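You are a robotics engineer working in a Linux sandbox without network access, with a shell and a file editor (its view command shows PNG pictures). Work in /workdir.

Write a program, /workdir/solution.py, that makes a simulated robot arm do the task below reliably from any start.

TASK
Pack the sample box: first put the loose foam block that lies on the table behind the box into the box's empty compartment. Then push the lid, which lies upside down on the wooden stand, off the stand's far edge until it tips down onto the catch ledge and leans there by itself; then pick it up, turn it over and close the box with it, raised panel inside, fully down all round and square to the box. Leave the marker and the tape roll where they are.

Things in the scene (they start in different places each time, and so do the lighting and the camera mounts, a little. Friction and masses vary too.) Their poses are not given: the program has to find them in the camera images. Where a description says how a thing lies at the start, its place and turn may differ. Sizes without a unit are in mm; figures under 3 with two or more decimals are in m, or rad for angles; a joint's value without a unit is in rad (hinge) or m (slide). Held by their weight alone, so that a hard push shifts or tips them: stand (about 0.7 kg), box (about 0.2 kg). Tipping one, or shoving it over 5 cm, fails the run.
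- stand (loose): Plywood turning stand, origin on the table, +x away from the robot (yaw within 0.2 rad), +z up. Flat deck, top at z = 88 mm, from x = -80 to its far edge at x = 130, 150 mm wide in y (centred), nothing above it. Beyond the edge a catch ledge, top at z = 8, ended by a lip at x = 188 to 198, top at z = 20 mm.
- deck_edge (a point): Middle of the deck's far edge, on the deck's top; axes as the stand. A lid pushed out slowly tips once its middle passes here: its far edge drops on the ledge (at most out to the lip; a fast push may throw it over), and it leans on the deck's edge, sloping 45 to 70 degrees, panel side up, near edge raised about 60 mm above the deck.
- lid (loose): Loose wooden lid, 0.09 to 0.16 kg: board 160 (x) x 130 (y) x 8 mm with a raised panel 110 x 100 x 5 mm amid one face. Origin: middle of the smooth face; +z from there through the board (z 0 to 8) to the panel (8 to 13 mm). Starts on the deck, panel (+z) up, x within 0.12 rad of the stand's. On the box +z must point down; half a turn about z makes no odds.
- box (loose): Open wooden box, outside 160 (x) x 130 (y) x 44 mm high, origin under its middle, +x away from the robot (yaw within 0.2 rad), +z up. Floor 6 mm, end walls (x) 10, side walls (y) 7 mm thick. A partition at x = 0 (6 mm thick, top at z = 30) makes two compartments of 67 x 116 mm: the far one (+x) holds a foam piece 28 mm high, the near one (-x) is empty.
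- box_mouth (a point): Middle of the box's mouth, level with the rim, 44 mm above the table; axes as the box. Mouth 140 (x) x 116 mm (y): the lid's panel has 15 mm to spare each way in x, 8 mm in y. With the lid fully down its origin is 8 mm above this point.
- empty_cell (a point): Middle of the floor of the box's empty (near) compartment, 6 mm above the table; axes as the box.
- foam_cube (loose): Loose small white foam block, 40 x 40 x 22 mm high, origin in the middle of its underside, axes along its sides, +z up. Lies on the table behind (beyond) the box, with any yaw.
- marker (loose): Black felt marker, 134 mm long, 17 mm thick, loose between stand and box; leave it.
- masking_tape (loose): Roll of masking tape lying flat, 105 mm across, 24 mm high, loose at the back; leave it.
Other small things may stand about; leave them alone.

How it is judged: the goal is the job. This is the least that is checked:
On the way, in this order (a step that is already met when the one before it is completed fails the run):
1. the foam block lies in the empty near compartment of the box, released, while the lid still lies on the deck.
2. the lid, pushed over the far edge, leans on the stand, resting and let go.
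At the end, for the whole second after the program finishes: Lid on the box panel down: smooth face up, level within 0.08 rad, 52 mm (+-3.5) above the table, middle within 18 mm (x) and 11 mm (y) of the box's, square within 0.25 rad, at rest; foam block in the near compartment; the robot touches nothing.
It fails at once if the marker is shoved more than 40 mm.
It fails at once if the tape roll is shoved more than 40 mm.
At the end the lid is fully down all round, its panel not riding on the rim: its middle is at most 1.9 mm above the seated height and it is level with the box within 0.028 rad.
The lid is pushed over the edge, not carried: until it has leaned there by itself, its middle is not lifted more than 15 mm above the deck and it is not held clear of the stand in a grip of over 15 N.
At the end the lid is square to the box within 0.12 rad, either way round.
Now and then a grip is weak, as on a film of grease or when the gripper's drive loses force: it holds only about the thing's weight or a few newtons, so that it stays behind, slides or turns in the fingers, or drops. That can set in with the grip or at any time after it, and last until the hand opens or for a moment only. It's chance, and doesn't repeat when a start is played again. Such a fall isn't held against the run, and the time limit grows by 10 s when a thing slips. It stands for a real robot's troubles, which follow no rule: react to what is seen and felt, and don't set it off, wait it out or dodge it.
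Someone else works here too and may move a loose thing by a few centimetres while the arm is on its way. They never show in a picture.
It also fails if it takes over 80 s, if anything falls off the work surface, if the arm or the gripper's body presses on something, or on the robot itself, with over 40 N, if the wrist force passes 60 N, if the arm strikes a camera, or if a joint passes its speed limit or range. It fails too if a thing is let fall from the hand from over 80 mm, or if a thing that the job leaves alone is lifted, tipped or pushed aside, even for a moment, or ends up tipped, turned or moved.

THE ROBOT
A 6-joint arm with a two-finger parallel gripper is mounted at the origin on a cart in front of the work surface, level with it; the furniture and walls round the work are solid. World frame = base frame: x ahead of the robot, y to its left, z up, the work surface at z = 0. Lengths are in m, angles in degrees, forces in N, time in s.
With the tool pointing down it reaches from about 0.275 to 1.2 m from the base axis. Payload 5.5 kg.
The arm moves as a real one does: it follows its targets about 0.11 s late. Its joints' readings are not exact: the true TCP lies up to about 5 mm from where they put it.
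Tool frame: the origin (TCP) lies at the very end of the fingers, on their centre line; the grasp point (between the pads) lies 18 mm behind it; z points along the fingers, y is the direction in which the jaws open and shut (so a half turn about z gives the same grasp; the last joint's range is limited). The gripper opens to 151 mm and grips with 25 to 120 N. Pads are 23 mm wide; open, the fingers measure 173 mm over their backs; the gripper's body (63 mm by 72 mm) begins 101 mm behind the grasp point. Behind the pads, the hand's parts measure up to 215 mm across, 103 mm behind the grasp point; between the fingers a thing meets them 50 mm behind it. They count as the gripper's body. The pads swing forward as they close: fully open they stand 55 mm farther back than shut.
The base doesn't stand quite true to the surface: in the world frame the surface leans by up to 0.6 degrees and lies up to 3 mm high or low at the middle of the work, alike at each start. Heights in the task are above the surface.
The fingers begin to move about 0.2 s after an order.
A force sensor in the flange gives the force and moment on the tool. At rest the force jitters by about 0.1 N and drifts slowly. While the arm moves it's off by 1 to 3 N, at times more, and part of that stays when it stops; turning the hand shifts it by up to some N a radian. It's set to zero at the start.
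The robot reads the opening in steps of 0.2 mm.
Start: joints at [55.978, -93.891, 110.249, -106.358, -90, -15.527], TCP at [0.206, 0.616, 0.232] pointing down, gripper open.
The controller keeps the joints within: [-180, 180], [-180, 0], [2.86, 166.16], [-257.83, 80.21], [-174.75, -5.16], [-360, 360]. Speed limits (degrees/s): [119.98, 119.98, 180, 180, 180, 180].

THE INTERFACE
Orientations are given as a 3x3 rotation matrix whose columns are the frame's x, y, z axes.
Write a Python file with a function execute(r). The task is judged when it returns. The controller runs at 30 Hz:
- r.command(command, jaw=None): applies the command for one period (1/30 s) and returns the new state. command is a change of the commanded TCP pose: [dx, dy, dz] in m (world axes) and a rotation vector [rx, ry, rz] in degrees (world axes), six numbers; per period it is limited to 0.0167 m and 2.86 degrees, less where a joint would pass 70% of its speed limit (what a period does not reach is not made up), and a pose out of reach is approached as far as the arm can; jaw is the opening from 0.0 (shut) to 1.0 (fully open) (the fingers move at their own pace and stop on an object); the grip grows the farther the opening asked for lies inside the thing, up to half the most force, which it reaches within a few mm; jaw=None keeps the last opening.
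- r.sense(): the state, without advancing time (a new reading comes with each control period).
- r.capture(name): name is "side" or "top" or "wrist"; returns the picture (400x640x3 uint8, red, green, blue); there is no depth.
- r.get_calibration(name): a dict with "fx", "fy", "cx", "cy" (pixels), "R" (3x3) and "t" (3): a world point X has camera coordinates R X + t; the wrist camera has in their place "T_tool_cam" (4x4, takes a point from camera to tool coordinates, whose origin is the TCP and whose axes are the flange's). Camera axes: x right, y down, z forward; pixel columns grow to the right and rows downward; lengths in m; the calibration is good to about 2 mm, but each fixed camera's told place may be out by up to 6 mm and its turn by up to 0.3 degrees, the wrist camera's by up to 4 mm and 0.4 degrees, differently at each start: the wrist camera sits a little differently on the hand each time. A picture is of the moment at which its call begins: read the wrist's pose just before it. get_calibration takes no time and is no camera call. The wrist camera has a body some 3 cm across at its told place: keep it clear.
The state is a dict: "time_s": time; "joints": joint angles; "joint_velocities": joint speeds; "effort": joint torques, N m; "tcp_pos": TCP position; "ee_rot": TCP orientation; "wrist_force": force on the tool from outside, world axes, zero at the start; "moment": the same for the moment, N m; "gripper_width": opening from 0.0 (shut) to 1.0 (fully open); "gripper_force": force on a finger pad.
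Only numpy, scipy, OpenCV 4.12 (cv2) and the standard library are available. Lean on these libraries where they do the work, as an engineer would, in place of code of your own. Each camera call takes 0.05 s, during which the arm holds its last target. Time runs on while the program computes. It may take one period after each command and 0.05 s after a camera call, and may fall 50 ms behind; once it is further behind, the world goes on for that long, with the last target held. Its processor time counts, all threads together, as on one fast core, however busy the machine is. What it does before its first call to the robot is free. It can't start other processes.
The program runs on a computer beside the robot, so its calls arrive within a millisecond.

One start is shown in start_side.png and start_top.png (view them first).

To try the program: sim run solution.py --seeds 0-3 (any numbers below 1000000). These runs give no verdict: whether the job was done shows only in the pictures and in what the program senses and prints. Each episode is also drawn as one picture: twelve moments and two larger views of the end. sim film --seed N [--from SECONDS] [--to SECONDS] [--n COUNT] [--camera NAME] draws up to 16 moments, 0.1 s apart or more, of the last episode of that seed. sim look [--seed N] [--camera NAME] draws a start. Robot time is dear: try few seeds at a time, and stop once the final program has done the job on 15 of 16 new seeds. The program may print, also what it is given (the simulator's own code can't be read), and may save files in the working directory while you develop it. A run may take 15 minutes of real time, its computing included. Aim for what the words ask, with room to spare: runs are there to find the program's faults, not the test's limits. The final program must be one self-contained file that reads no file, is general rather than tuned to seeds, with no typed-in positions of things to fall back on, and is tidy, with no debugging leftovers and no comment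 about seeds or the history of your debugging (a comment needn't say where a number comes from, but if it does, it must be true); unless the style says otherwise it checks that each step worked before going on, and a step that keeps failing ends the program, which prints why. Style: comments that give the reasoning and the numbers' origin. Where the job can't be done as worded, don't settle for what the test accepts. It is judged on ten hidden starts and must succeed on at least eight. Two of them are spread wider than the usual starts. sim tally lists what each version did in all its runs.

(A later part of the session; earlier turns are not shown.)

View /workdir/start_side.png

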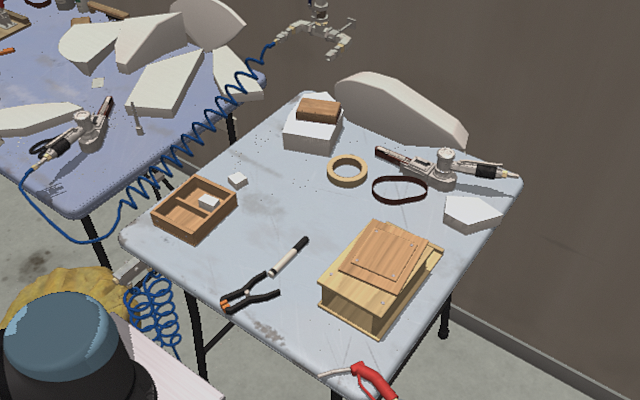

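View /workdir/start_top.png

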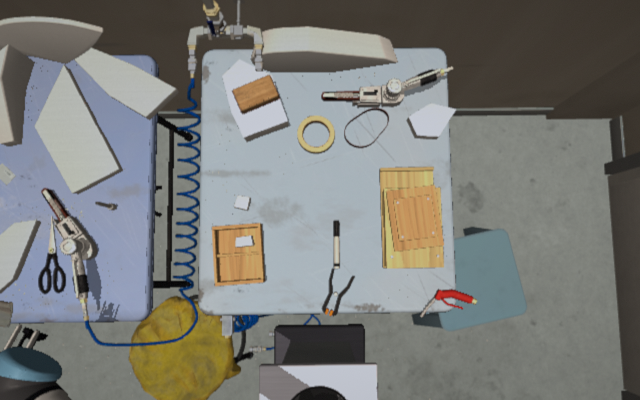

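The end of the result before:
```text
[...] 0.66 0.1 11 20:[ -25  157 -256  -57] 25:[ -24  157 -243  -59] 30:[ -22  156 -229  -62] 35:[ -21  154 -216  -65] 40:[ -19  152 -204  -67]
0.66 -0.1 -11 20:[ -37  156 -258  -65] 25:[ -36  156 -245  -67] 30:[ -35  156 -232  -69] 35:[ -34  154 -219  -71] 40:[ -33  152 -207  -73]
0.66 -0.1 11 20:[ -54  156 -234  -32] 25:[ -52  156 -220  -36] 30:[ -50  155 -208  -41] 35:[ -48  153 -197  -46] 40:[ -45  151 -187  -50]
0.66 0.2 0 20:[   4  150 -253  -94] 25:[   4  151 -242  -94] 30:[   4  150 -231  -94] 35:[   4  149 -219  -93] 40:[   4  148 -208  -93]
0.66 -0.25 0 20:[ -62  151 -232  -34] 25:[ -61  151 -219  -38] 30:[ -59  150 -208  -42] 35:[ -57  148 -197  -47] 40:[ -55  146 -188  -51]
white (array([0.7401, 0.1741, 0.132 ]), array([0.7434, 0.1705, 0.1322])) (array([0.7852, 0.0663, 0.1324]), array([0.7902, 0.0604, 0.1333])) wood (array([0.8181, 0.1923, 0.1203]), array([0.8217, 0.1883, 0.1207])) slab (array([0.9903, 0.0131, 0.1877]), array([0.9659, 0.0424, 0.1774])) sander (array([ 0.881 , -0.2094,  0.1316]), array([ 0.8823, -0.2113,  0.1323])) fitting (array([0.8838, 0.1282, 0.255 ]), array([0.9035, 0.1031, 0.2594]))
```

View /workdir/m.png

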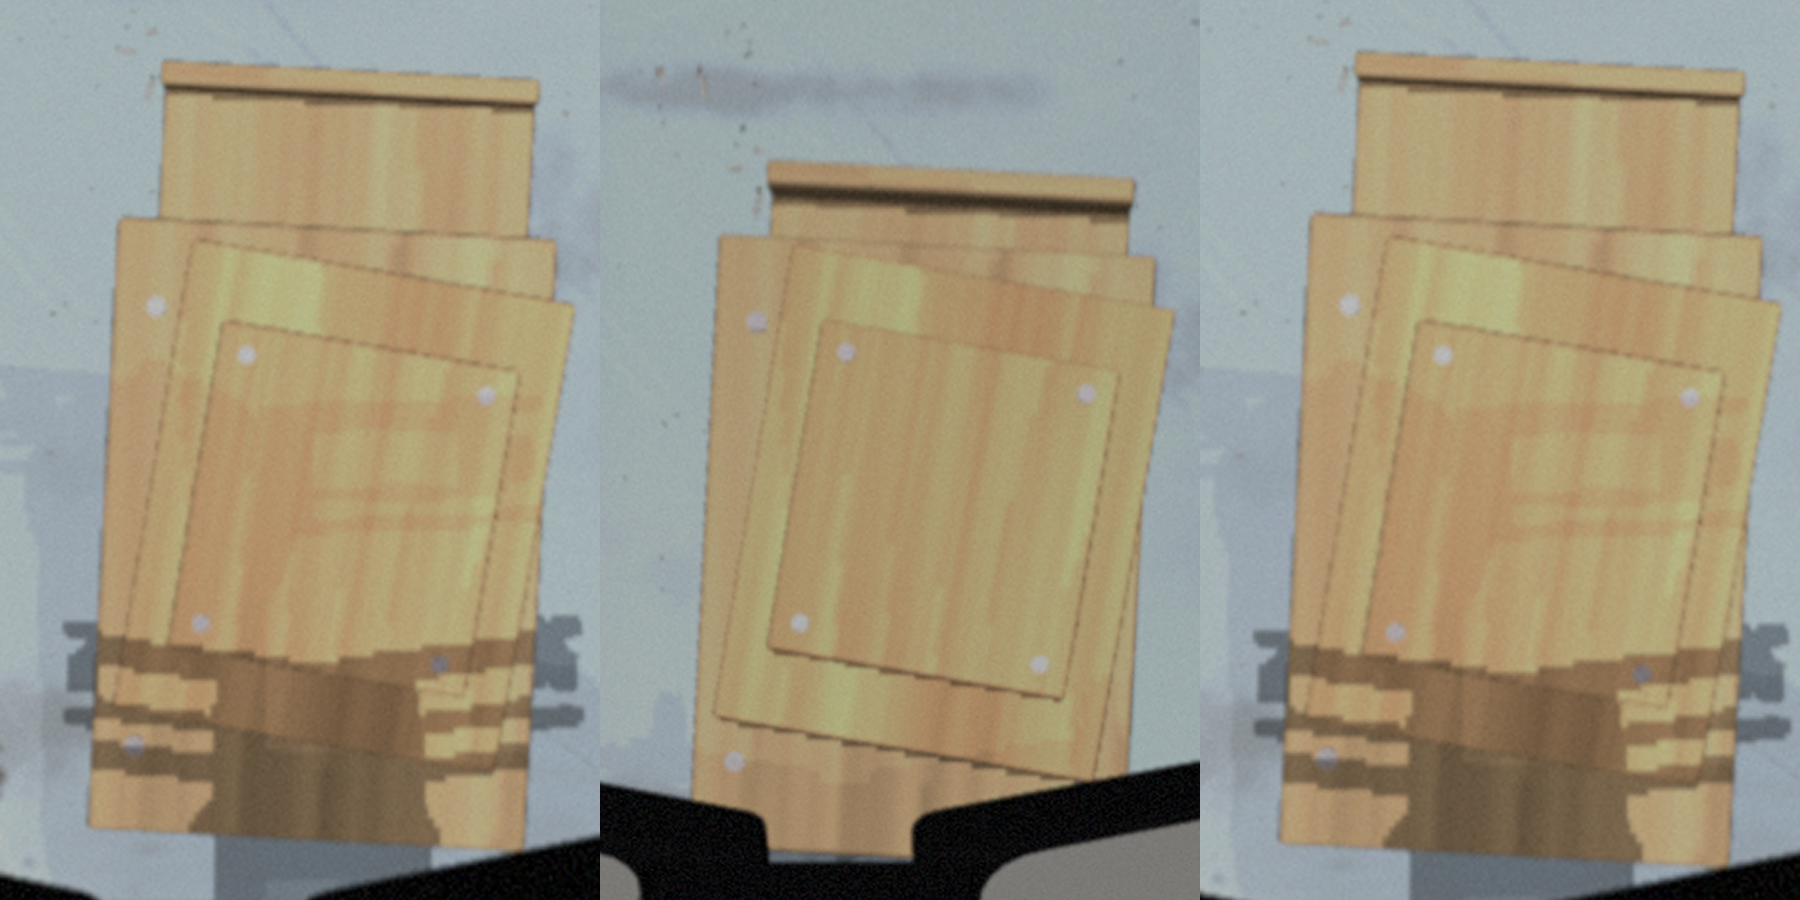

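```bash
cd /workdir; python3 -c "
import pickle,cv2,numpy as np
D,L=pickle.load(open('data/a_485_173.pk','rb'))
f=lambda a:cv2.resize((255*(a/255.)**.7).astype(np.uint8),None,fx=5,fy=5,interpolation=cv2.INTER_CUBIC)
cv2.imwrite('m.png',np.vstack([f(D[0]['img'][0:160,180:480]),f(D[1]['img'][0:240,260:560])])[...,::-1])"
```

View /workdir/m.png

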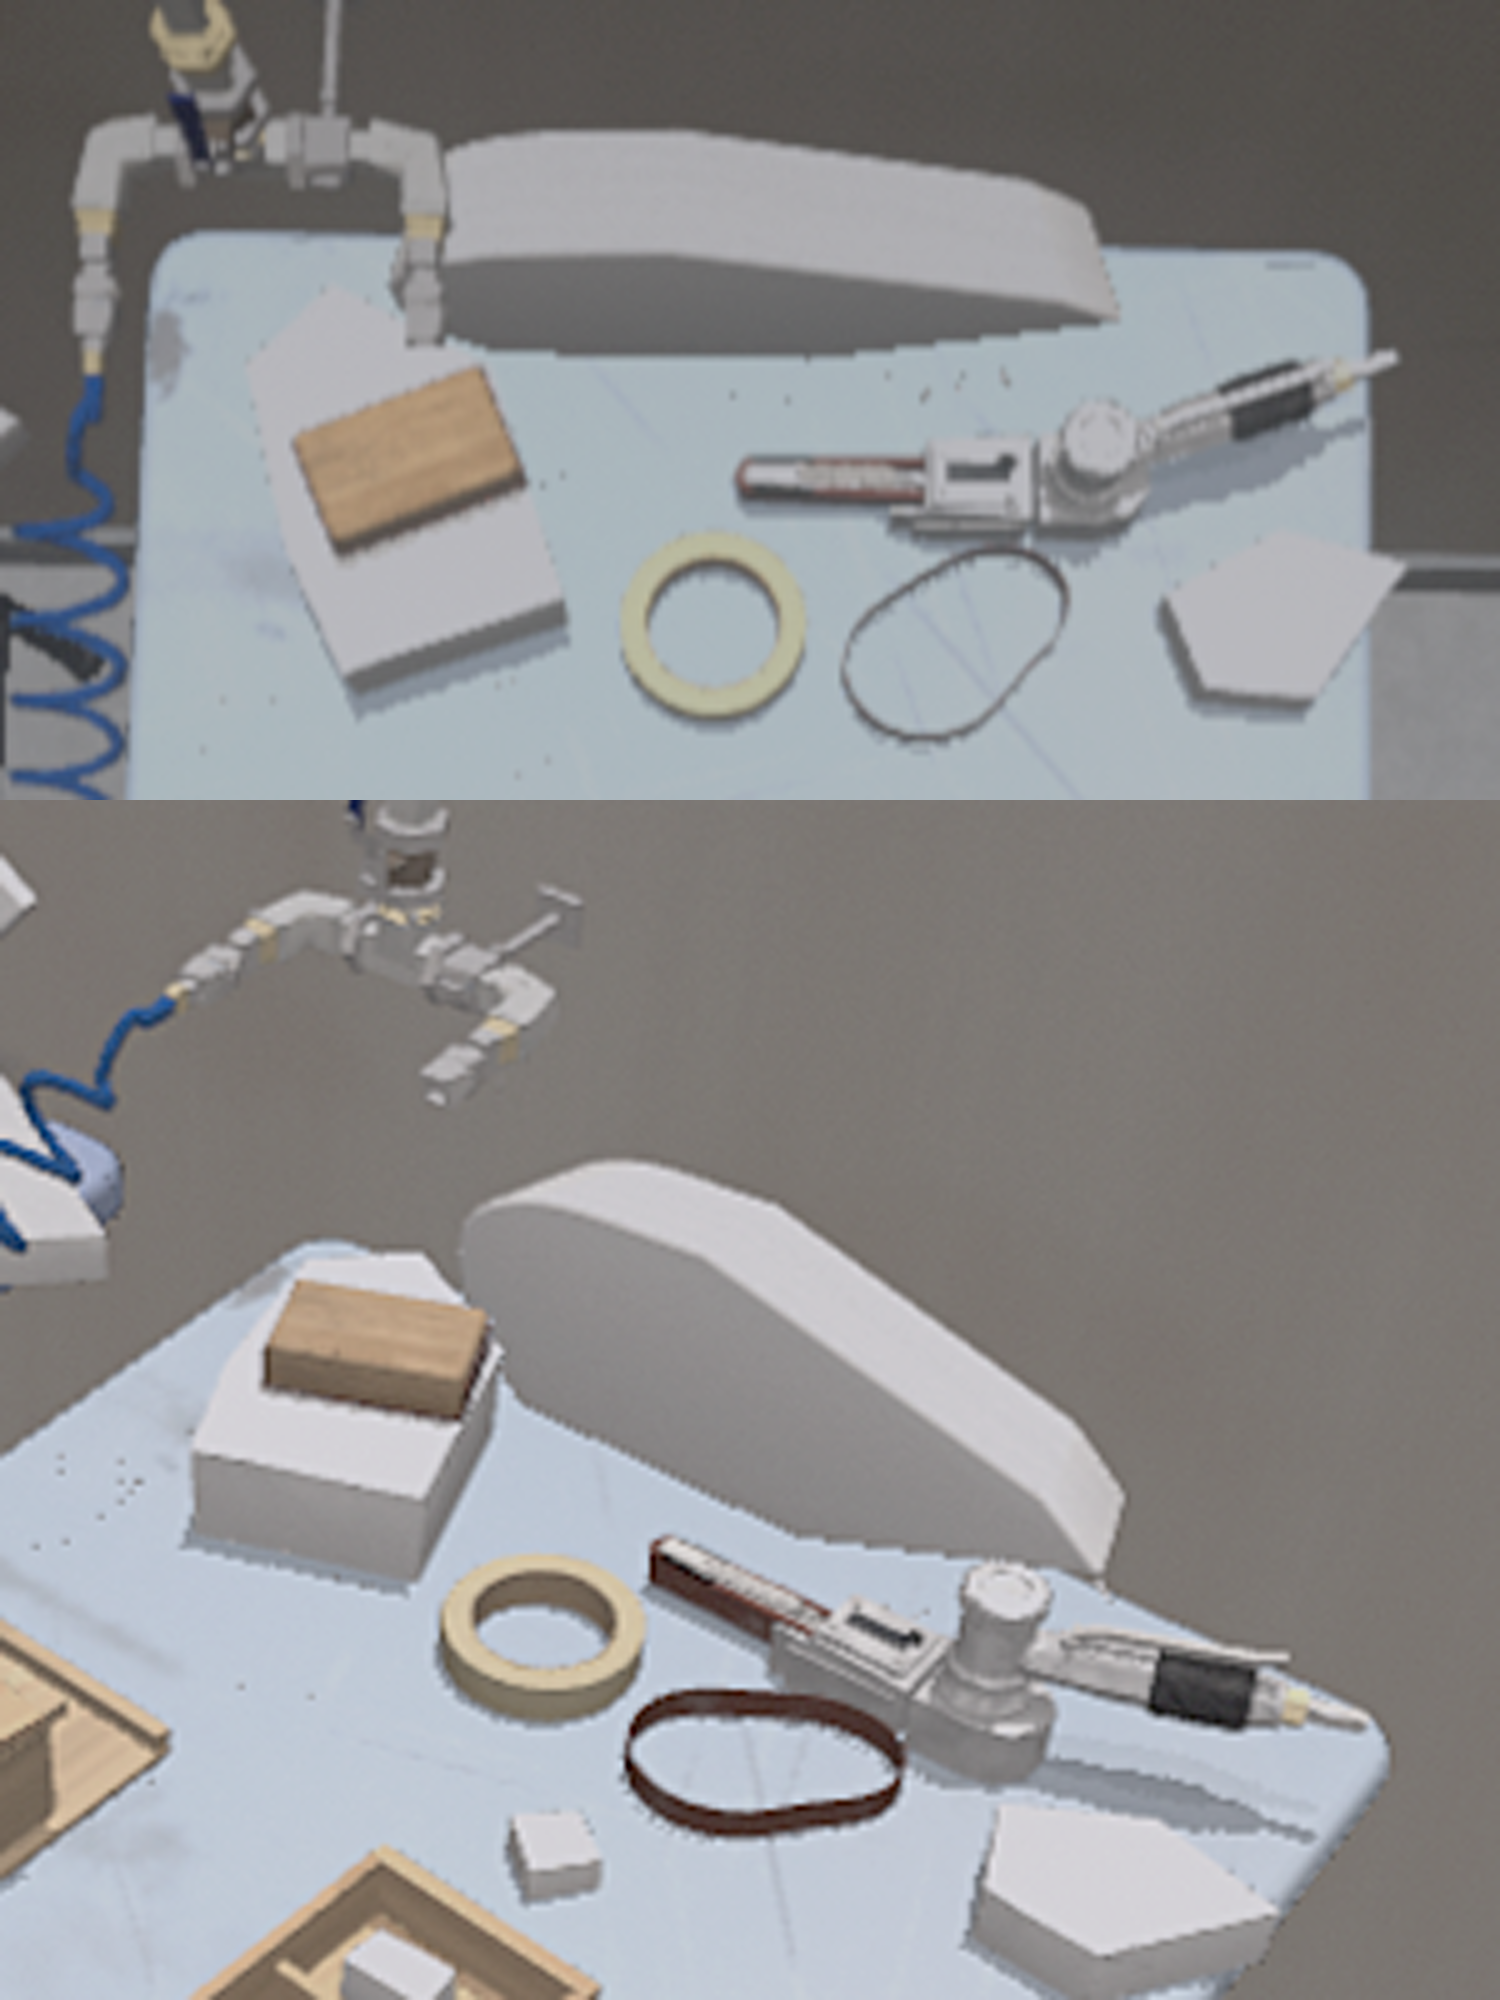

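```bash
cd /workdir; cat > v.py <<'E'
import pickle,cv2,numpy as np
np.set_printoptions(precision=3,suppress=True,linewidth=150)
D,L=pickle.load(open('data/a_485_173.pk','rb'))
def ray(c,u,v): return -c['R'].T@c['t'],c['R'].T@[(u-c['cx'])/c['fx'],(v-c['cy'])/c['fy'],1]
def tri(a,b):
    (o,d),(p,e)=ray(D[0]['cal'],180+a[0]/5,a[1]/5),ray(D[1]['cal'],260+b[0]/5,(b[1]-800)/5);t=np.linalg.lstsq(np.c_[d,-e],p-o,rcond=None)[0];return o+d*t[0],p+e*t[1]
for n,a,b in [('fit tip',(425,342),(438,1100)),('fit elbow',(425,140),(540,990)),('fit2',(92,365),(175,995)),('white1',(345,675),(192,1445)),('white2',(562,598),(425,1497)),('wood',(335,540),(266,1348)),('wood2',(522,470),(463,1380)),('slab',(690,255),(705,1255)),('slab2',(1010,292),(1040,1495)),('sander',(1098,435),(1005,1585)),('penta',(1205,688),(985,1880))]: print(n,*tri(a,b))
for u,v in [(200,305),(454,312),(212,50),(453,52)]:
    o,d=ray(D[0]['cal'],u,v);print(o-d*o[2]/d[2])
E
python3 v.py
```

```text
fit tip [0.879 0.128 0.252] [0.88  0.127 0.252]
fit elbow [0.97  0.129 0.273] [0.97  0.13  0.273]
fit2 [0.86  0.285 0.261] [0.862 0.282 0.261]
white1 [0.759 0.188 0.079] [0.76  0.187 0.079]
white2 [0.805 0.072 0.074] [0.808 0.07  0.075]
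wood [0.827 0.193 0.101] [0.828 0.192 0.101]
wood2 [0.867 0.094 0.104] [0.868 0.092 0.104]
slab [0.959 0.005 0.173] [0.957 0.008 0.172]
slab2 [ 0.979 -0.168  0.088] [ 0.989 -0.183  0.094]
sander [ 0.889 -0.213  0.116] [ 0.889 -0.213  0.116]
penta [ 0.768 -0.282  0.055] [ 0.769 -0.282  0.055]
[0.296 0.316 0.   ]
[ 0.294 -0.384  0.   ]
[1.03 0.32 0.  ]
[ 1.041 -0.385  0.   ]
```

```bash
cd /workdir; cat > a_core.py <<'E'
"""Pack the sample box: foam block in, lid tipped over the stand's edge, turned and put on.

The leaning lid is taken across its width from behind, turned over just above the deck and
laid there, then taken again from above and set on the box.  Laying it on the box with the
first grip would need a nearly level hand, with the wrist among the things at the back wall.

Things are found by fitting their edges, as the task describes them, to the pictures.  Every
grip and placement is preceded by a close look, as things may be moved, and every step is
followed by a look that decides what comes next, as a grip may slip.

Lengths are in m and angles in degrees; poses are 4x4 matrices.
"""
from collections import namedtuple
from itertools import product

import cv2
import numpy as np
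from numpy.linalg import inv, norm
from scipy.ndimage import convolve1d
from scipy.spatial.transform import Rotation, Slerp

cv2.setNumThreads(1)    # all threads' time is charged, so more of them gain nothing

# Sizes from the task description.
DECK_Z, DECK_NEAR, DECK_EDGE, LEDGE_Z = 0.088, -0.080, 0.130, 0.008
LID_HALF, LID_WIDTH, BOARD, LID_THICK = 0.080, 0.130, 0.008, 0.013
RIM_Z, FLOOR_Z, CELL_X = 0.044, 0.006, -0.0365
FOAM_WIDTH, FOAM_HEIGHT = 0.040, 0.022
OPEN, PAD_HALF, FINGER_THICK = 0.151, 0.0115, 0.011
RATE = 30
JOINT_LOW = np.array([-180, -180, 2.86, -257.83, -174.75, -360])
JOINT_HIGH = np.array([180, 0, 166.16, 80.21, -5.16, 360])
JOINT_SPEED = np.array([120, 120, 180, 180, 180, 180])

# Link lengths of a UR10e, which with this tool length give the reported TCP to 0.5 mm.
D1, A2, A3, D4, D5, D6 = 0.1807, 0.6127, 0.57155, 0.17415, 0.11985, 0.11655 + 0.2825
FINGER_LINK = 0.0793    # radius of the arc that takes a pad 75.5 mm out and 55 mm back


class Failure(Exception):
    """The job cannot go on."""


# ------------------------------------------------------------------------------ geometry

def pose(x=0.0, y=0.0, z=0.0, yaw=0.0, pitch=0.0, roll=0.0):
    T = np.eye(4)
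    T[:3, :3] = Rotation.from_euler("ZYX", [yaw, pitch, roll], degrees=True).as_matrix()
    T[:3, 3] = x, y, z
    return T


def apply(T, points):
    return np.asarray(points) @ T[:3, :3].T + T[:3, 3]


def heading(T):
    """Yaw read from the y axis, so that it does not depend on the pitch."""
    return np.degrees(np.arctan2(-T[0, 1], T[1, 1]))


def tilt(T):
    """Angle of the z axis from straight up."""
    return np.degrees(np.arccos(np.clip(T[2, 2], -1, 1)))


def wrap(angle, period):
    return (angle + period / 2) % period - period / 2


def distance(A, B):
    return norm(A[:3, 3] - B[:3, 3])


def turn_between(A, B):
    return Rotation.from_matrix(B[:3, :3] @ A[:3, :3].T).as_rotvec(degrees=True)


def above(T, height):
    return pose(z=height) @ T


def hand_down(x, y, z, yaw):
    """Fingers down, with the wrist camera on the robot's side at yaw 0."""
    return pose(x, y, z, yaw, pitch=180)


def setback(width):
    """How far the fingertips stand behind the TCP at this opening."""
    return FINGER_LINK - np.sqrt(FINGER_LINK ** 2 - min(width, OPEN) ** 2 / 4)


def steps(half_range, step):
    count = int(np.ceil(half_range / step))
    return np.arange(-count, count + 1) * step


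def joints_for(T):
    """Inverse kinematics on the branch the arm starts in (elbow up, wrist down)."""
    x_axis, y_axis, z_axis = T[:3, :3].T
    wrist = T[:3, 3] - D6 * z_axis
    q1 = np.arctan2(wrist[1], wrist[0]) - np.arcsin(min(1, D4 / norm(wrist[:2])))
    out, across = np.array([np.cos(q1), np.sin(q1), 0]), np.array([-np.sin(q1), np.cos(q1), 0])
    q5 = -np.arccos(np.clip(z_axis @ across, -1, 1))
    q6 = np.arctan2(x_axis @ across, y_axis @ across) - np.pi
    link = np.cross(z_axis, across)
    link /= norm(link)
    reach, rise = (wrist - D5 * link) @ out, wrist[2] - D5 * link[2] - D1
    q3 = np.arccos(np.clip((reach ** 2 + rise ** 2 - A2 ** 2 - A3 ** 2) / (2 * A2 * A3), -1, 1))
    q2 = -np.arctan2(rise, reach) - np.arctan2(A3 * np.sin(q3), A2 + A3 * np.cos(q3))
    q4 = -np.pi / 2 - np.arctan2(link[2], link @ out) - q2 - q3
    return np.degrees([q1, q2, q3, q4, q5, q6])


def reachable(T, margin=4):
    q = joints_for(T)
    return bool(np.all((q > JOINT_LOW + margin) & (q < JOINT_HIGH - margin)))


def corners(xs, ys, zs):
    return np.array(list(product(xs, ys, zs)), float)


def hand_hulls(width):
    """Convex pieces that enclose the gripper, in the tool frame (sized on wrist pictures)."""
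    y, z = width / 2, -setback(width)
    finger = corners((-0.014, 0.014), (y - 0.001, y + 0.013), (z + 0.001, z - 0.05))
    links = np.vstack([corners((-0.018, 0.018), (y, y + 0.04), (z - 0.04, z - 0.07)),
                       corners((-0.018, 0.018), (0, 0.04), (-0.105, -0.14))])
    return [part * [1, side, 1] for part in (finger, links) for side in (-1, 1)]


def arm_hulls(joints, tool):
    """Convex pieces that roughly enclose the arm, in the world frame."""
    shoulder = pose(z=D1, yaw=joints[0], pitch=joints[1])
    elbow = shoulder @ pose(x=A2, pitch=joints[2])
    wrist = elbow @ pose(x=A3)
    chain = [apply(shoulder, [0, D4, 0]), apply(elbow, [0, D4, 0]), apply(elbow, [0, 0.04, 0]),
             apply(wrist, [0, 0.04, 0]), apply(wrist, [0, D4, 0]), apply(tool, [0, 0, -D6]),
             apply(tool, [0, 0, -0.16])]
    cube = corners(*[(-0.055, 0.055)] * 3)
    return [np.vstack([a + cube, b + cube]) for a, b in zip(chain, chain[1:])]


# -------------------------------------------------------------------------------- models

def ring(x0, x1, y, z):
    """The four edges of a level rectangle."""
    c = [(x0, -y, z), (x1, -y, z), (x1, y, z), (x0, y, z)]
    return list(zip(c, c[1:] + c[:1]))


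def cage(x, y, height):
    """The twelve edges of a block that stands on the origin."""
    posts = [((a, b, 0), (a, b, height)) for a in (-x, x) for b in (-y, y)]
    return ring(-x, x, y, 0) + ring(-x, x, y, height) + posts


class Model:
    """Edges to look for, blocks that hide edges, and screw heads; all given in mm."""

    def __init__(self, edges, blocks=(), screws=(), spacing=8):
        points, tangents = [], []
        for a, b in np.array(edges, float):
            count = max(1, round(norm(b - a) / spacing))
            points += [a + (b - a) * (i + 0.5) / count for i in range(count)]
            tangents += [(b - a) / norm(b - a)] * count
        self.points, self.tangents = np.array(points) / 1000, np.array(tangents)
        self.blocks = np.reshape(blocks, (-1, 3, 2)) / 1000
        self.screws = np.reshape(screws, (-1, 3)) / 1000


# The screws' places were measured in wrist pictures.  They matter because lid and deck can
# have the same colour, and because they tell which face of the lid is up.
STAND = Model(ring(-80, 130, 75, 88) + ring(-80, 188, 75, 8) + ring(188, 198, 75, 20),
              [(-80, 130, -75, 75, 0, 88), (-80, 198, -75, 75, 0, 8), (188, 198, -75, 75, 0, 20)],
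              corners((-50, 100), (-61, 61), (88,)))
LID = Model(cage(80, 65, 8) + ring(-55, 55, 50, 13),
            [(-80, 80, -65, 65, 0, 8), (-55, 55, -50, 50, 0, 13)],
            corners((-46, 46), (-41, 41), (13,)))
BOX = Model(cage(80, 65, 44) + ring(-70, 70, 58, 44) + ring(-3, 3, 58, 30)
            + ring(-70, 70, 58, 6),
            [(-80, -70, -65, 65, 0, 44), (70, 80, -65, 65, 0, 44), (-80, 80, -65, -58, 0, 44),
             (-80, 80, 58, 65, 0, 44), (-3, 3, -65, 65, 0, 30), (-80, 80, -65, 65, 0, 6)],
            spacing=10)
FOAM = Model(cage(20, 20, 22), [(-20, 20, -20, 20, 0, 22)], spacing=6)
FINGERTIPS = Model([((-9, s * 75.5, 0), (10, s * 75.5, 0)) for s in (-1, 1)]
                   + [((11.5, s * 76, 0), (11.5, s * 84, 0)) for s in (-1, 1)], spacing=1.2)

Fit = namedtuple("Fit", "pose score screws")

# How far a fit may leave its starting pose: x, y, z and the turns about them.  A thing that
# lies flat keeps some freedom, for the table's lean and the error of the joint readings.
FLAT = (0.02, 0.02, 0.003, 0.3, 0.3, 10)
FREE = (0.02, 0.02, 0.02, 5, 5, 5)
SHIFT = (0.02, 0.02, 0.02, 0.001, 0.001, 0.001)
CHANCE = 0.25           # score given to a point that cannot be seen


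# -------------------------------------------------------------------------------- vision

class View:
    """One picture, its camera, and the edge and colour maps that fitting needs."""
    BINS = 12

    def __init__(self, image, calibration, camera, robot=()):
        self.focal = np.array([calibration["fx"], calibration["fy"]])
        self.centre = np.array([calibration["cx"], calibration["cy"]])
        self.camera = camera
        self.image = image
        smooth = cv2.GaussianBlur(image.astype(np.float32), (0, 0), 0.7)
        gx, gy = (cv2.Sobel(smooth, -1, *order, scale=1 / 8) for order in ((1, 0), (0, 1)))
        mean = np.full((1, 3), 1 / 3)
        self.tensor = [cv2.transform(g, mean) for g in (gx * gx, gx * gy, gy * gy)]
        # Wood is much redder than blue in any light here; table, foam and screws are not.
        warmth = (smooth[..., 0] - smooth[..., 2]) / (smooth[..., 0] + 15)
        self.wood = warmth > 0.2
        covered = np.zeros(image.shape[:2], np.uint8)
        for hull in robot:
            if apply(inv(camera), hull)[:, 2].min() > 0.02:
                cv2.fillConvexPoly(covered, cv2.convexHull(self.project(hull).astype(np.int32)), 1)
        self.covered = np.pad(covered[2:-2, 2:-2], 2, constant_values=1) > 0
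        self.screws = self._find_screws(warmth)
        self._maps = {}

    def _find_screws(self, warmth):
        """Centres of small round grey spots in the wood."""
        around = cv2.morphologyEx(warmth, cv2.MORPH_CLOSE, np.ones((15, 15), np.uint8))
        spots = (warmth < 0.45 * around) & (around > 0.2) & ~self.covered
        _, _, stats, centres = cv2.connectedComponentsWithStats(spots.astype(np.uint8))
        size, area = stats[:, 2:4], stats[:, 4]
        return centres[(area >= 4) & (size.max(1) < 15) & (size.max(1) <= 2.5 * size.min(1))]

    def project(self, points):
        local = apply(inv(self.camera), points)
        return local[..., :2] / np.maximum(local[..., 2:], 0.01) * self.focal + self.centre

    def pixels(self, uv):
        """Row and column indices; points outside the picture land on its covered border."""
        rows, columns = self.covered.shape
        return (np.clip(uv[..., 1] + 0.5, 0, rows - 1).astype(np.intp),
                np.clip(uv[..., 0] + 0.5, 0, columns - 1).astype(np.intp))

    def normals(self, points, tangents):
        along = self.project(points + 0.001 * tangents) - self.project(points)
        return along[:, ::-1] * [1, -1] / (norm(along, axis=1, keepdims=True) + 1e-9)

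    def unhidden(self, points, things):
        """Which points have a line of sight past the blocks of the (model, pose) pairs."""
        clear = np.ones(len(points), bool)
        for model, T in things:
            back = inv(T)
            eye = apply(back, self.camera[:3, 3])
            rays = (apply(back, points) - eye)[:, None] + 1e-12
            # Blocks are shrunk a little so that they do not hide their own edges.
            a = (model.blocks[..., 0] + 0.0003 - eye) / rays
            b = (model.blocks[..., 1] - 0.0003 - eye) / rays
            enter, leave = np.minimum(a, b).max(2), np.maximum(a, b).min(2)
            clear &= ~((enter < leave) & (enter < 1)).any(1)
        return clear

    def edge_score(self, uv, normals, slack):
        """0 to 1: is there an edge with this normal within `slack` pixels of each point?"""
        if not self._maps:
            xx, xy, yy = self.tensor
            strength = np.sqrt(xx + yy) + 1e-3
            # Saturates above 3 grey levels a pixel, so that hard shadows do not dominate,
            # and falls to nothing 30 degrees off the edge's direction.
            gain = 255 * strength / (strength + 3)
            c, s = 2 * gain * (xx - yy) / strength ** 2, 4 * gain * xy / strength ** 2
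            self._maps[0] = np.array([
                np.maximum(cv2.addWeighted(c, np.cos(a), s, np.sin(a), 0) - gain, 0).astype(np.uint8)
                for a in np.arange(self.BINS) * 2 * np.pi / self.BINS])
        if slack not in self._maps:
            kernel = np.ones((2 * slack + 1,) * 2, np.uint8)
            self._maps[slack] = np.where(self.covered, np.uint8(255 * CHANCE),
                                         [cv2.dilate(m, kernel) for m in self._maps[0]])
        bins = np.rint(np.arctan2(normals[:, 1], normals[:, 0]) * self.BINS / np.pi).astype(int)
        return self._maps[slack][(bins % self.BINS, *self.pixels(uv))] / 255

    def edge_offsets(self, uv, normals, span):
        """Distance along each normal to the best edge nearby, and how clear that edge is."""
        offsets = steps(span + 1, 0.5)
        grid = (uv[:, None] + offsets[:, None] * normals[:, None]).astype(np.float32)
        xx, xy, yy = (cv2.remap(t, grid, None, cv2.INTER_CUBIC) for t in self.tensor)
        nx, ny = normals[:, :1], normals[:, 1:]
        across = xx * nx * nx + 2 * xy * nx * ny + yy * ny * ny
        profile = np.sqrt(np.maximum(3 * across - 2 * (xx + yy), 0))
        left, mid, right = profile[:, :-2], profile[:, 1:-1], profile[:, 2:]
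        merit = ((mid >= left) & (mid > right)) * mid / (mid + 6)
        best = np.argmax(merit * np.exp(-0.7 * (offsets[1:-1] / span) ** 2), axis=1)
        at = np.arange(len(uv)), best
        vertex = (right[at] - left[at]) / np.maximum(2 * mid[at] - left[at] - right[at], 1e-3) / 4
        return offsets[1:-1][best] + np.clip(vertex, -0.25, 0.25), merit[at]

    def screw_offsets(self, uv):
        """Pixel vector from each point to the nearest screw head."""
        gaps = np.vstack([self.screws, [1e4, 1e4]]) - uv[..., None, :]
        nearest = np.argmin((gaps ** 2).sum(-1), axis=-1)
        return np.take_along_axis(gaps, nearest[..., None, None], axis=-2)[..., 0, :]


def features(model, T, view, others):
    """Edge points, their tangents and screws (world frame) that no thing hides."""
    points, screws = apply(T, model.points), apply(T, model.screws)
    seen = view.unhidden(np.vstack([points, screws]), [(model, T), *others])
    edges = seen[:len(points)]
    return points[edges], model.tangents[edges] @ T[:3, :3].T, screws[seen[len(points):]]


def rate(model, T, views, others=()):
    """Score a pose: its edges' mean match, plus a bonus for each screw found in place."""
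    scores, screws = [np.full(10, CHANCE)], 0
    for view in views:
        points, tangents, heads = features(model, T, view, others)
        uv = view.project(points)
        match = view.edge_score(uv, view.normals(points, tangents), 1)
        scores.append(match[~view.covered[view.pixels(uv)]])
        screws = max(screws, int(np.sum(norm(view.screw_offsets(view.project(heads)), axis=1) < 3)))
    return Fit(T, np.concatenate(scores).mean() + 0.05 * screws, screws)


def refine(model, start, views, others=(), freedom=FLAT):
    """Pull the model's edges and screws onto the pictures' by reweighted Gauss-Newton."""
    middle = apply(start, model.points.mean(0))
    prior = np.diag(1 / np.r_[freedom[:3], np.radians(freedom[3:])] ** 2)

    def motion(delta):
        M = np.eye(4)
        M[:3, :3] = cv2.Rodrigues(delta[3:])[0]
        M[:3, 3] = middle + delta[:3] - M[:3, :3] @ middle
        return M

    nudges = [motion(d) for d in 1e-5 * np.eye(6)]

    def jacobian(view, points):
        return (view.project(np.array([apply(M, points) for M in nudges])) - view.project(points)) / 1e-5

    delta = np.zeros(6)
    for span in (5, 3, 2, 2):
        rows, errors, weights = [np.zeros((0, 6))], [[]], [[]]
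        for view in views:
            points, tangents, heads = features(model, motion(delta) @ start, view, others)
            if len(points):
                uv, normals = view.project(points), view.normals(points, tangents)
                offset, merit = view.edge_offsets(uv, normals, span)
                rows.append((jacobian(view, points) * normals).sum(2).T)
                errors.append(offset)
                weights.append(merit * ~view.covered[view.pixels(uv)])
            if len(heads):
                offset = view.screw_offsets(view.project(heads))
                rows.append(jacobian(view, heads).reshape(6, -1).T)
                errors.append(offset.ravel())
                weights.append(np.repeat(10.0 * (norm(offset, axis=1) < span + 2), 2))
        J, error, weight = np.vstack(rows), np.concatenate(errors), np.concatenate(weights)
        step = np.zeros(6)
        for _ in range(3):
            # Points along one edge share their errors, so each counts for a fifth.
            w = 0.2 * weight / (1 + ((error - J @ step) / (0.4 * span)) ** 2)
            step = np.linalg.solve((J.T * w) @ J + prior, (J.T * w) @ error - prior @ delta)
        delta += step
    return motion(delta) @ start


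def locate(model, views, guesses, reach, turn, others=(), freedom=FLAT, allowed=None, keep=4):
    """Best fit within `reach` (x, y) and `turn` (yaw) of any of the guessed poses."""
    pixel = min(distance(view.camera, guesses[0]) / view.focal[0] for view in views)
    reach_x, reach_y = np.broadcast_to(reach, 2)
    # The grid moves no point by more than 5 pixels a step, which the maps' slack bridges.
    shifts = corners(steps(reach_x, 5 * pixel), steps(reach_y, 5 * pixel), [0])
    yaw_step = min(np.degrees(5 * pixel / norm(model.points[:, :2], axis=1).max()), 11)
    trials = []
    for guess, yaw in product(guesses, steps(turn, yaw_step)):
        T = pose(*guess[:3, 3], yaw) @ pose(*-guess[:3, 3]) @ guess
        total, count, bonus = np.full(len(shifts), 10 * CHANCE), 10, 0
        for view in views:
            points, tangents, heads = features(model, T, view, others)
            uv = view.project(points + shifts[:, None])
            total += view.edge_score(uv, view.normals(points, tangents), 2).sum(1)
            count += len(points)
            misses = norm(view.screw_offsets(view.project(heads + shifts[:, None])), axis=2)
            bonus = np.maximum(bonus, 0.05 * (misses < 5).sum(1))
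        scores = total / count + bonus
        if allowed:
            scores = scores * allowed(T[:3, 3] + shifts)
        trials += [(scores[i], pose(*shifts[i]) @ T) for i in np.argsort(-scores)[:2]]
    trials.sort(key=lambda trial: -trial[0])
    fits = [rate(model, refine(model, T, views, others, freedom), views, others)
            for score, T in trials[:keep] if score > 0]
    return max(fits, key=lambda fit: fit.score, default=Fit(guesses[0], 0.0, 0))


def rough_layout(top):
    """Places of stand and box, to a centimetre or two, from the wood in the top picture."""
    cell = 0.004
    xs, ys = np.arange(0.15, 1.0, cell), np.arange(-0.55, 0.55, cell)
    grid = corners(xs, ys, [0.05]).reshape(len(xs), len(ys), 3)
    wood = top.wood[top.pixels(top.project(grid))].astype(np.float32)
    found = []
    # The stand goes first, as the box's outline would fit inside it; its origin lies 59 mm
    # short of the middle of its outline.
    for name, length, width, offset in (("stand", 0.278, 0.15, 0.059), ("box", 0.16, 0.13, 0)):
        rows, columns = int(length / cell), int(width / cell)
        inside = cv2.blur(wood, (columns, rows))
        contrast = inside - 0.7 * cv2.blur(wood, (columns + 12, rows + 12))
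        i, j = np.unravel_index(np.argmax(cv2.GaussianBlur(contrast, (0, 0), 2)), wood.shape)
        if inside[i, j] < 0.6:
            raise Failure(f"the {name} is not in the top picture")
        found.append(pose(xs[i] - offset, ys[j]))
        wood[max(0, i - rows // 2):i + rows // 2, max(0, j - columns // 2):j + columns // 2] = 0
    return found


# --------------------------------------------------------------------------------- robot

class Robot:
    """Smooth guarded moves, the gripper and the cameras."""

    def __init__(self, r):
        self.r = r
        self.state = r.sense()
        self.target = self.tool
        self.holding = None     # width of the thing in the hand
        self.mount = np.array(r.get_calibration("wrist")["T_tool_cam"])

    @property
    def tool(self):
        T = np.eye(4)
        T[:3, :3], T[:3, 3] = self.state["ee_rot"], self.state["tcp_pos"]
        return T

    @property
    def width(self):
        return self.state["gripper_width"] * OPEN

    @property
    def lost_grip(self):
        return self.holding is not None and self.width < self.holding - 0.005

    def step(self, T=None, opening=None):
        T = self.target if T is None else T
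        change = np.r_[T[:3, 3] - self.target[:3, 3], turn_between(self.target, T)]
        self.state = self.r.command(change, None if opening is None else opening / OPEN)
        self.target = T

    def settle(self):
        """Wait until the arm has caught up with its target."""
        for i in range(20):
            self.step()
            if i >= 2 and np.abs(self.state["joint_velocities"]).max() < 0.6:
                break
        if distance(self.tool, self.target) > 0.002:    # the controller clipped a command
            self.target = self.tool

    def _plan(self, waypoints, speed, spin, ramp):
        """One pose per period along the waypoints, with rounded corners and soft ends."""
        keys = np.array([self.target, *waypoints])
        knots = np.arange(len(keys))
        slerp = Slerp(knots, Rotation.from_matrix(keys[:, :3, :3]))

        def sample(s):
            return np.column_stack([np.interp(s, knots, p) for p in keys[:, :3, 3].T]), slerp(s)

        def matrices(places, turns):
            path = np.tile(np.eye(4), (len(places), 1, 1))
            path[:, :3, :3], path[:, :3, 3] = turns.as_matrix(), places
            return path

        s = np.linspace(0, knots[-1], 8 * knots[-1] + 1)
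        places, turns = sample(s)
        joints = np.array([joints_for(T) for T in matrices(places, turns)])
        # Joints stay at 60% of their speed limits, as the controller clips at 70%.
        spans = np.max([norm(np.diff(places, axis=0), axis=1) / speed,
                        np.degrees((turns[1:] * turns[:-1].inv()).magnitude()) / spin,
                        (np.abs(wrap(np.diff(joints, axis=0), 360)) / (0.6 * JOINT_SPEED)).max(1)], axis=0)
        times = np.r_[0, np.cumsum(spans + 1e-6)] * RATE
        half = max(1, round(ramp * RATE / 2))
        places, turns = sample(np.interp(np.arange(1 - half, times[-1] + half + 1), times, s))
        quats = turns.as_quat()
        quats[1:] *= np.cumprod(np.sign((quats[1:] * quats[:-1]).sum(1)))[:, None]
        window = np.sin(np.linspace(0, np.pi, 2 * half + 3)[1:-1])
        smooth = convolve1d(np.c_[places, quats], window / window.sum(), axis=0, mode="nearest")
        return matrices(smooth[:, :3], Rotation.from_quat(smooth[:, 3:]))

    def move(self, *waypoints, speed=0.4, spin=80, ramp=0.4, opening=None, guard=20):
        """Follow the waypoints; False if cut short by a touch or by losing what is held."""
        rest = self.state["wrist_force"]
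        for T in self._plan(waypoints, speed, spin, ramp):
            self.step(T, opening)
            if norm(self.state["wrist_force"] - rest) > guard:
                # The target runs ahead of the arm: take it back to where the touch was felt.
                for back in self._plan([self.tool], 0.45, 80, 0):
                    self.step(back)
                self.settle()
                return False
            if self.lost_grip:
                self.settle()
                return False
        self.settle()
        return not self.lost_grip

    def open(self, opening):
        self.holding = None
        for _ in range(2 * RATE):
            self.step(opening=opening)
            if abs(self.width - opening) < 0.002:
                break

    def grip(self, width):
        """Close on a thing of this width; False if it is not between the pads."""
        widths = []
        for _ in range(2 * RATE):
            self.step(opening=width - 0.012)    # far enough inside for the full grip
            widths.append(self.width)
            if len(widths) > 10 and np.ptp(widths[-4:]) < 0.0003:
                break
        self.holding = self.width if abs(self.width - width) < 0.006 else None
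        return self.holding is not None

    def look(self, name="wrist"):
        self.state = self.r.sense()
        tool, calibration = self.tool, self.r.get_calibration(name)
        hulls = [apply(tool, hull) for hull in hand_hulls(self.width)]
        if name == "wrist":
            camera = tool @ self.mount
        else:
            camera = inv(np.vstack([np.c_[calibration["R"], calibration["t"]], [0, 0, 0, 1]]))
            hulls += arm_hulls(self.state["joints"], tool)
        return View(self.r.capture(name), calibration, camera, hulls)

    def calibrate_mount(self):
        """Correct the wrist camera's place (told to 4 mm) by where it sees the open fingertips."""
        # The fingers are black: clipping the picture removes the background's edges.
        image = np.minimum(self.r.capture("wrist"), 70)
        view = View(image, self.r.get_calibration("wrist"), self.mount)
        tips = pose(z=-setback(OPEN))
        fit = locate(FINGERTIPS, [view], [above(tips, z) for z in steps(0.003, 0.003)], 0.006, 0,
                     freedom=SHIFT)
        if fit.score > 0.6 and distance(fit.pose, tips) < 0.009:
            self.mount = tips @ inv(fit.pose) @ self.mount
E
cat > t.py <<'E'
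from a_core import *
import pickle,glob,time
np.set_printoptions(precision=4,suppress=True,linewidth=150)
class Fake:
    def __init__(s,d): s.d=d
    def sense(s): return s.d['s']
    def get_calibration(s,n): return s.d['cal']
    def capture(s,n): return s.d['img']
def draw(im,v,m,T,o=()):
    p,t,h=features(m,T,v,o)
    for u in v.project(np.vstack([p,h])): cv2.circle(im,tuple(((u+.5)*1.5).astype(int).tolist()),1,(255,0,0),-1)
def base(v):
    im=v.image.copy();im[v.covered,1]+=30;return cv2.resize(im,None,fx=1.5,fy=1.5)
def pr(n,f): print(n,f.pose[:3,3],round(heading(f.pose),1),round(tilt(f.pose),1),round(f.score,2),f.screws,'t %.2f'%(time.process_time()-pr.t));pr.t=time.process_time()
if __name__=='__main__':
  O=[]
  for f in glob.glob('data/a_*'):
    D,L=pickle.load(open(f,'rb'));F=Fake(D[2]);R=Robot(F);m=R.mount.copy();R.calibrate_mount();print('mount',(R.mount-m)[:3,3])
    print(joints_for(R.tool),R.state['joints'])
    F.d=D[0];S,B=rough_layout(R.look('top'));print(S[:3,3],B[:3,3])
    for k in (3,6,9,12):
        pr.t=time.process_time()
        F.d=D[k];v=R.look();im=base(v);print(joints_for(R.tool)-R.state['joints'])
        if k==3: b=locate(BOX,[v],[B],.05,15);pr('box',b);draw(im,v,BOX,b.pose)
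        if k<9: c=locate(FOAM,[v],[b.pose@pose(.18)],(.075,.12),45);pr('foam',c);draw(im,v,FOAM,c.pose)
        else:
            s=locate(STAND,[v],[S],.05,15);pr('stand',s)
            l=locate(LID,[v],[s.pose@pose(.04,0,.088)],(.07,.04),12);pr('lid',l)
            s=locate(STAND,[v],[s.pose],.01,2,[(LID,l.pose)]);pr('stand',s);draw(im,v,LID,l.pose);draw(im,v,STAND,s.pose,[(LID,l.pose)])
        O.append(im)
  cv2.imwrite('m.png',np.vstack([np.hstack(O[i:i+2]) for i in range(0,8,2)])[...,::-1])
E
OPENBLAS_NUM_THREADS=1 python3 t.py
```

View /workdir/m.png

```text
mount [ 0.0006 -0.0005  0.0036]
[  55.9643  -93.9337  110.2841 -106.3506  -90.0002  -15.5408] [  55.978   -93.8905  110.2486 -106.3583  -90.0002  -15.5271]
[0.431 0.174 0.   ] [ 0.53 -0.11  0.  ]
[-0.0101 -0.0482  0.0214  0.0277  0.0015 -0.01  ]
box [ 0.5292 -0.1151  0.0016] -4.0 0.0 0.78 0 t 0.10
foam [ 0.6849 -0.1038  0.0014] -40.2 0.0 0.54 0 t 0.05
[-0.0136 -0.0416  0.0226  0.019   0.     -0.0136]
foam [ 0.6838 -0.1033  0.0015] -34.3 0.0 0.45 0 t 0.14
[-0.0207 -0.0517  0.0301  0.0216  0.0036 -0.0203]
stand [0.4372 0.1743 0.0011] -2.8 0.1 0.85 2 t 0.11
lid [0.4713 0.1663 0.0833] -10.0 0.1 0.78 4 t 0.06
stand [0.4373 0.1743 0.0012] -2.8 0.2 0.86 2 t 0.02
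[-0.0436 -0.0704  0.0024  0.0681  0.025  -0.0357]
stand [0.4376 0.1749 0.0009] -3.0 0.2 0.77 1 t 0.13
lid [0.4736 0.1665 0.0849] -9.9 0.2 0.79 4 t 0.09
stand [0.4374 0.1749 0.001 ] -3.1 0.3 0.79 1 t 0.02
mount [-0.0023 -0.0005 -0.001 ]
[  55.9642  -93.9339  110.2839 -106.3508  -90.0001  -15.5409] [  55.9779  -93.8906  110.2483 -106.3585  -90.0001  -15.5272]
[0.435 0.166 0.   ] [ 0.518 -0.238  0.   ]
[-0.007  -0.0453  0.0215  0.0247  0.0008 -0.007 ]
box [ 0.5185 -0.2495  0.0011] -8.5 0.0 0.77 0 t 0.11
foam [ 0.6632 -0.2521  0.0009] -4.3 0.0 0.57 0 t 0.06
[-0.0131 -0.0396  0.0226  0.017  -0.     -0.0131]
foam [ 0.6577 -0.2531  0.0012] -12.2 0.0 0.53 0 t 0.18
[-0.0201 -0.0512  0.0299  0.0213  0.0035 -0.0198]
stand [0.4459 0.1676 0.0003] -7.2 0.0 0.68 0 t 0.13
lid [0.5079 0.1595 0.0841] -11.0 0.0 0.8 4 t 0.07
stand [0.4459 0.1676 0.0003] -7.2 0.1 0.76 0 t 0.02
[-0.0387 -0.068   0.0018  0.067   0.0222 -0.0317]
stand [0.4632 0.1656 0.0013] -7.2 0.0 0.51 0 t 0.15
lid [0.5097 0.1598 0.0865] -11.0 0.0 0.85 4 t 0.09
stand [0.4552 0.1666 0.0018] -7.3 0.0 0.58 0 t 0.02
```

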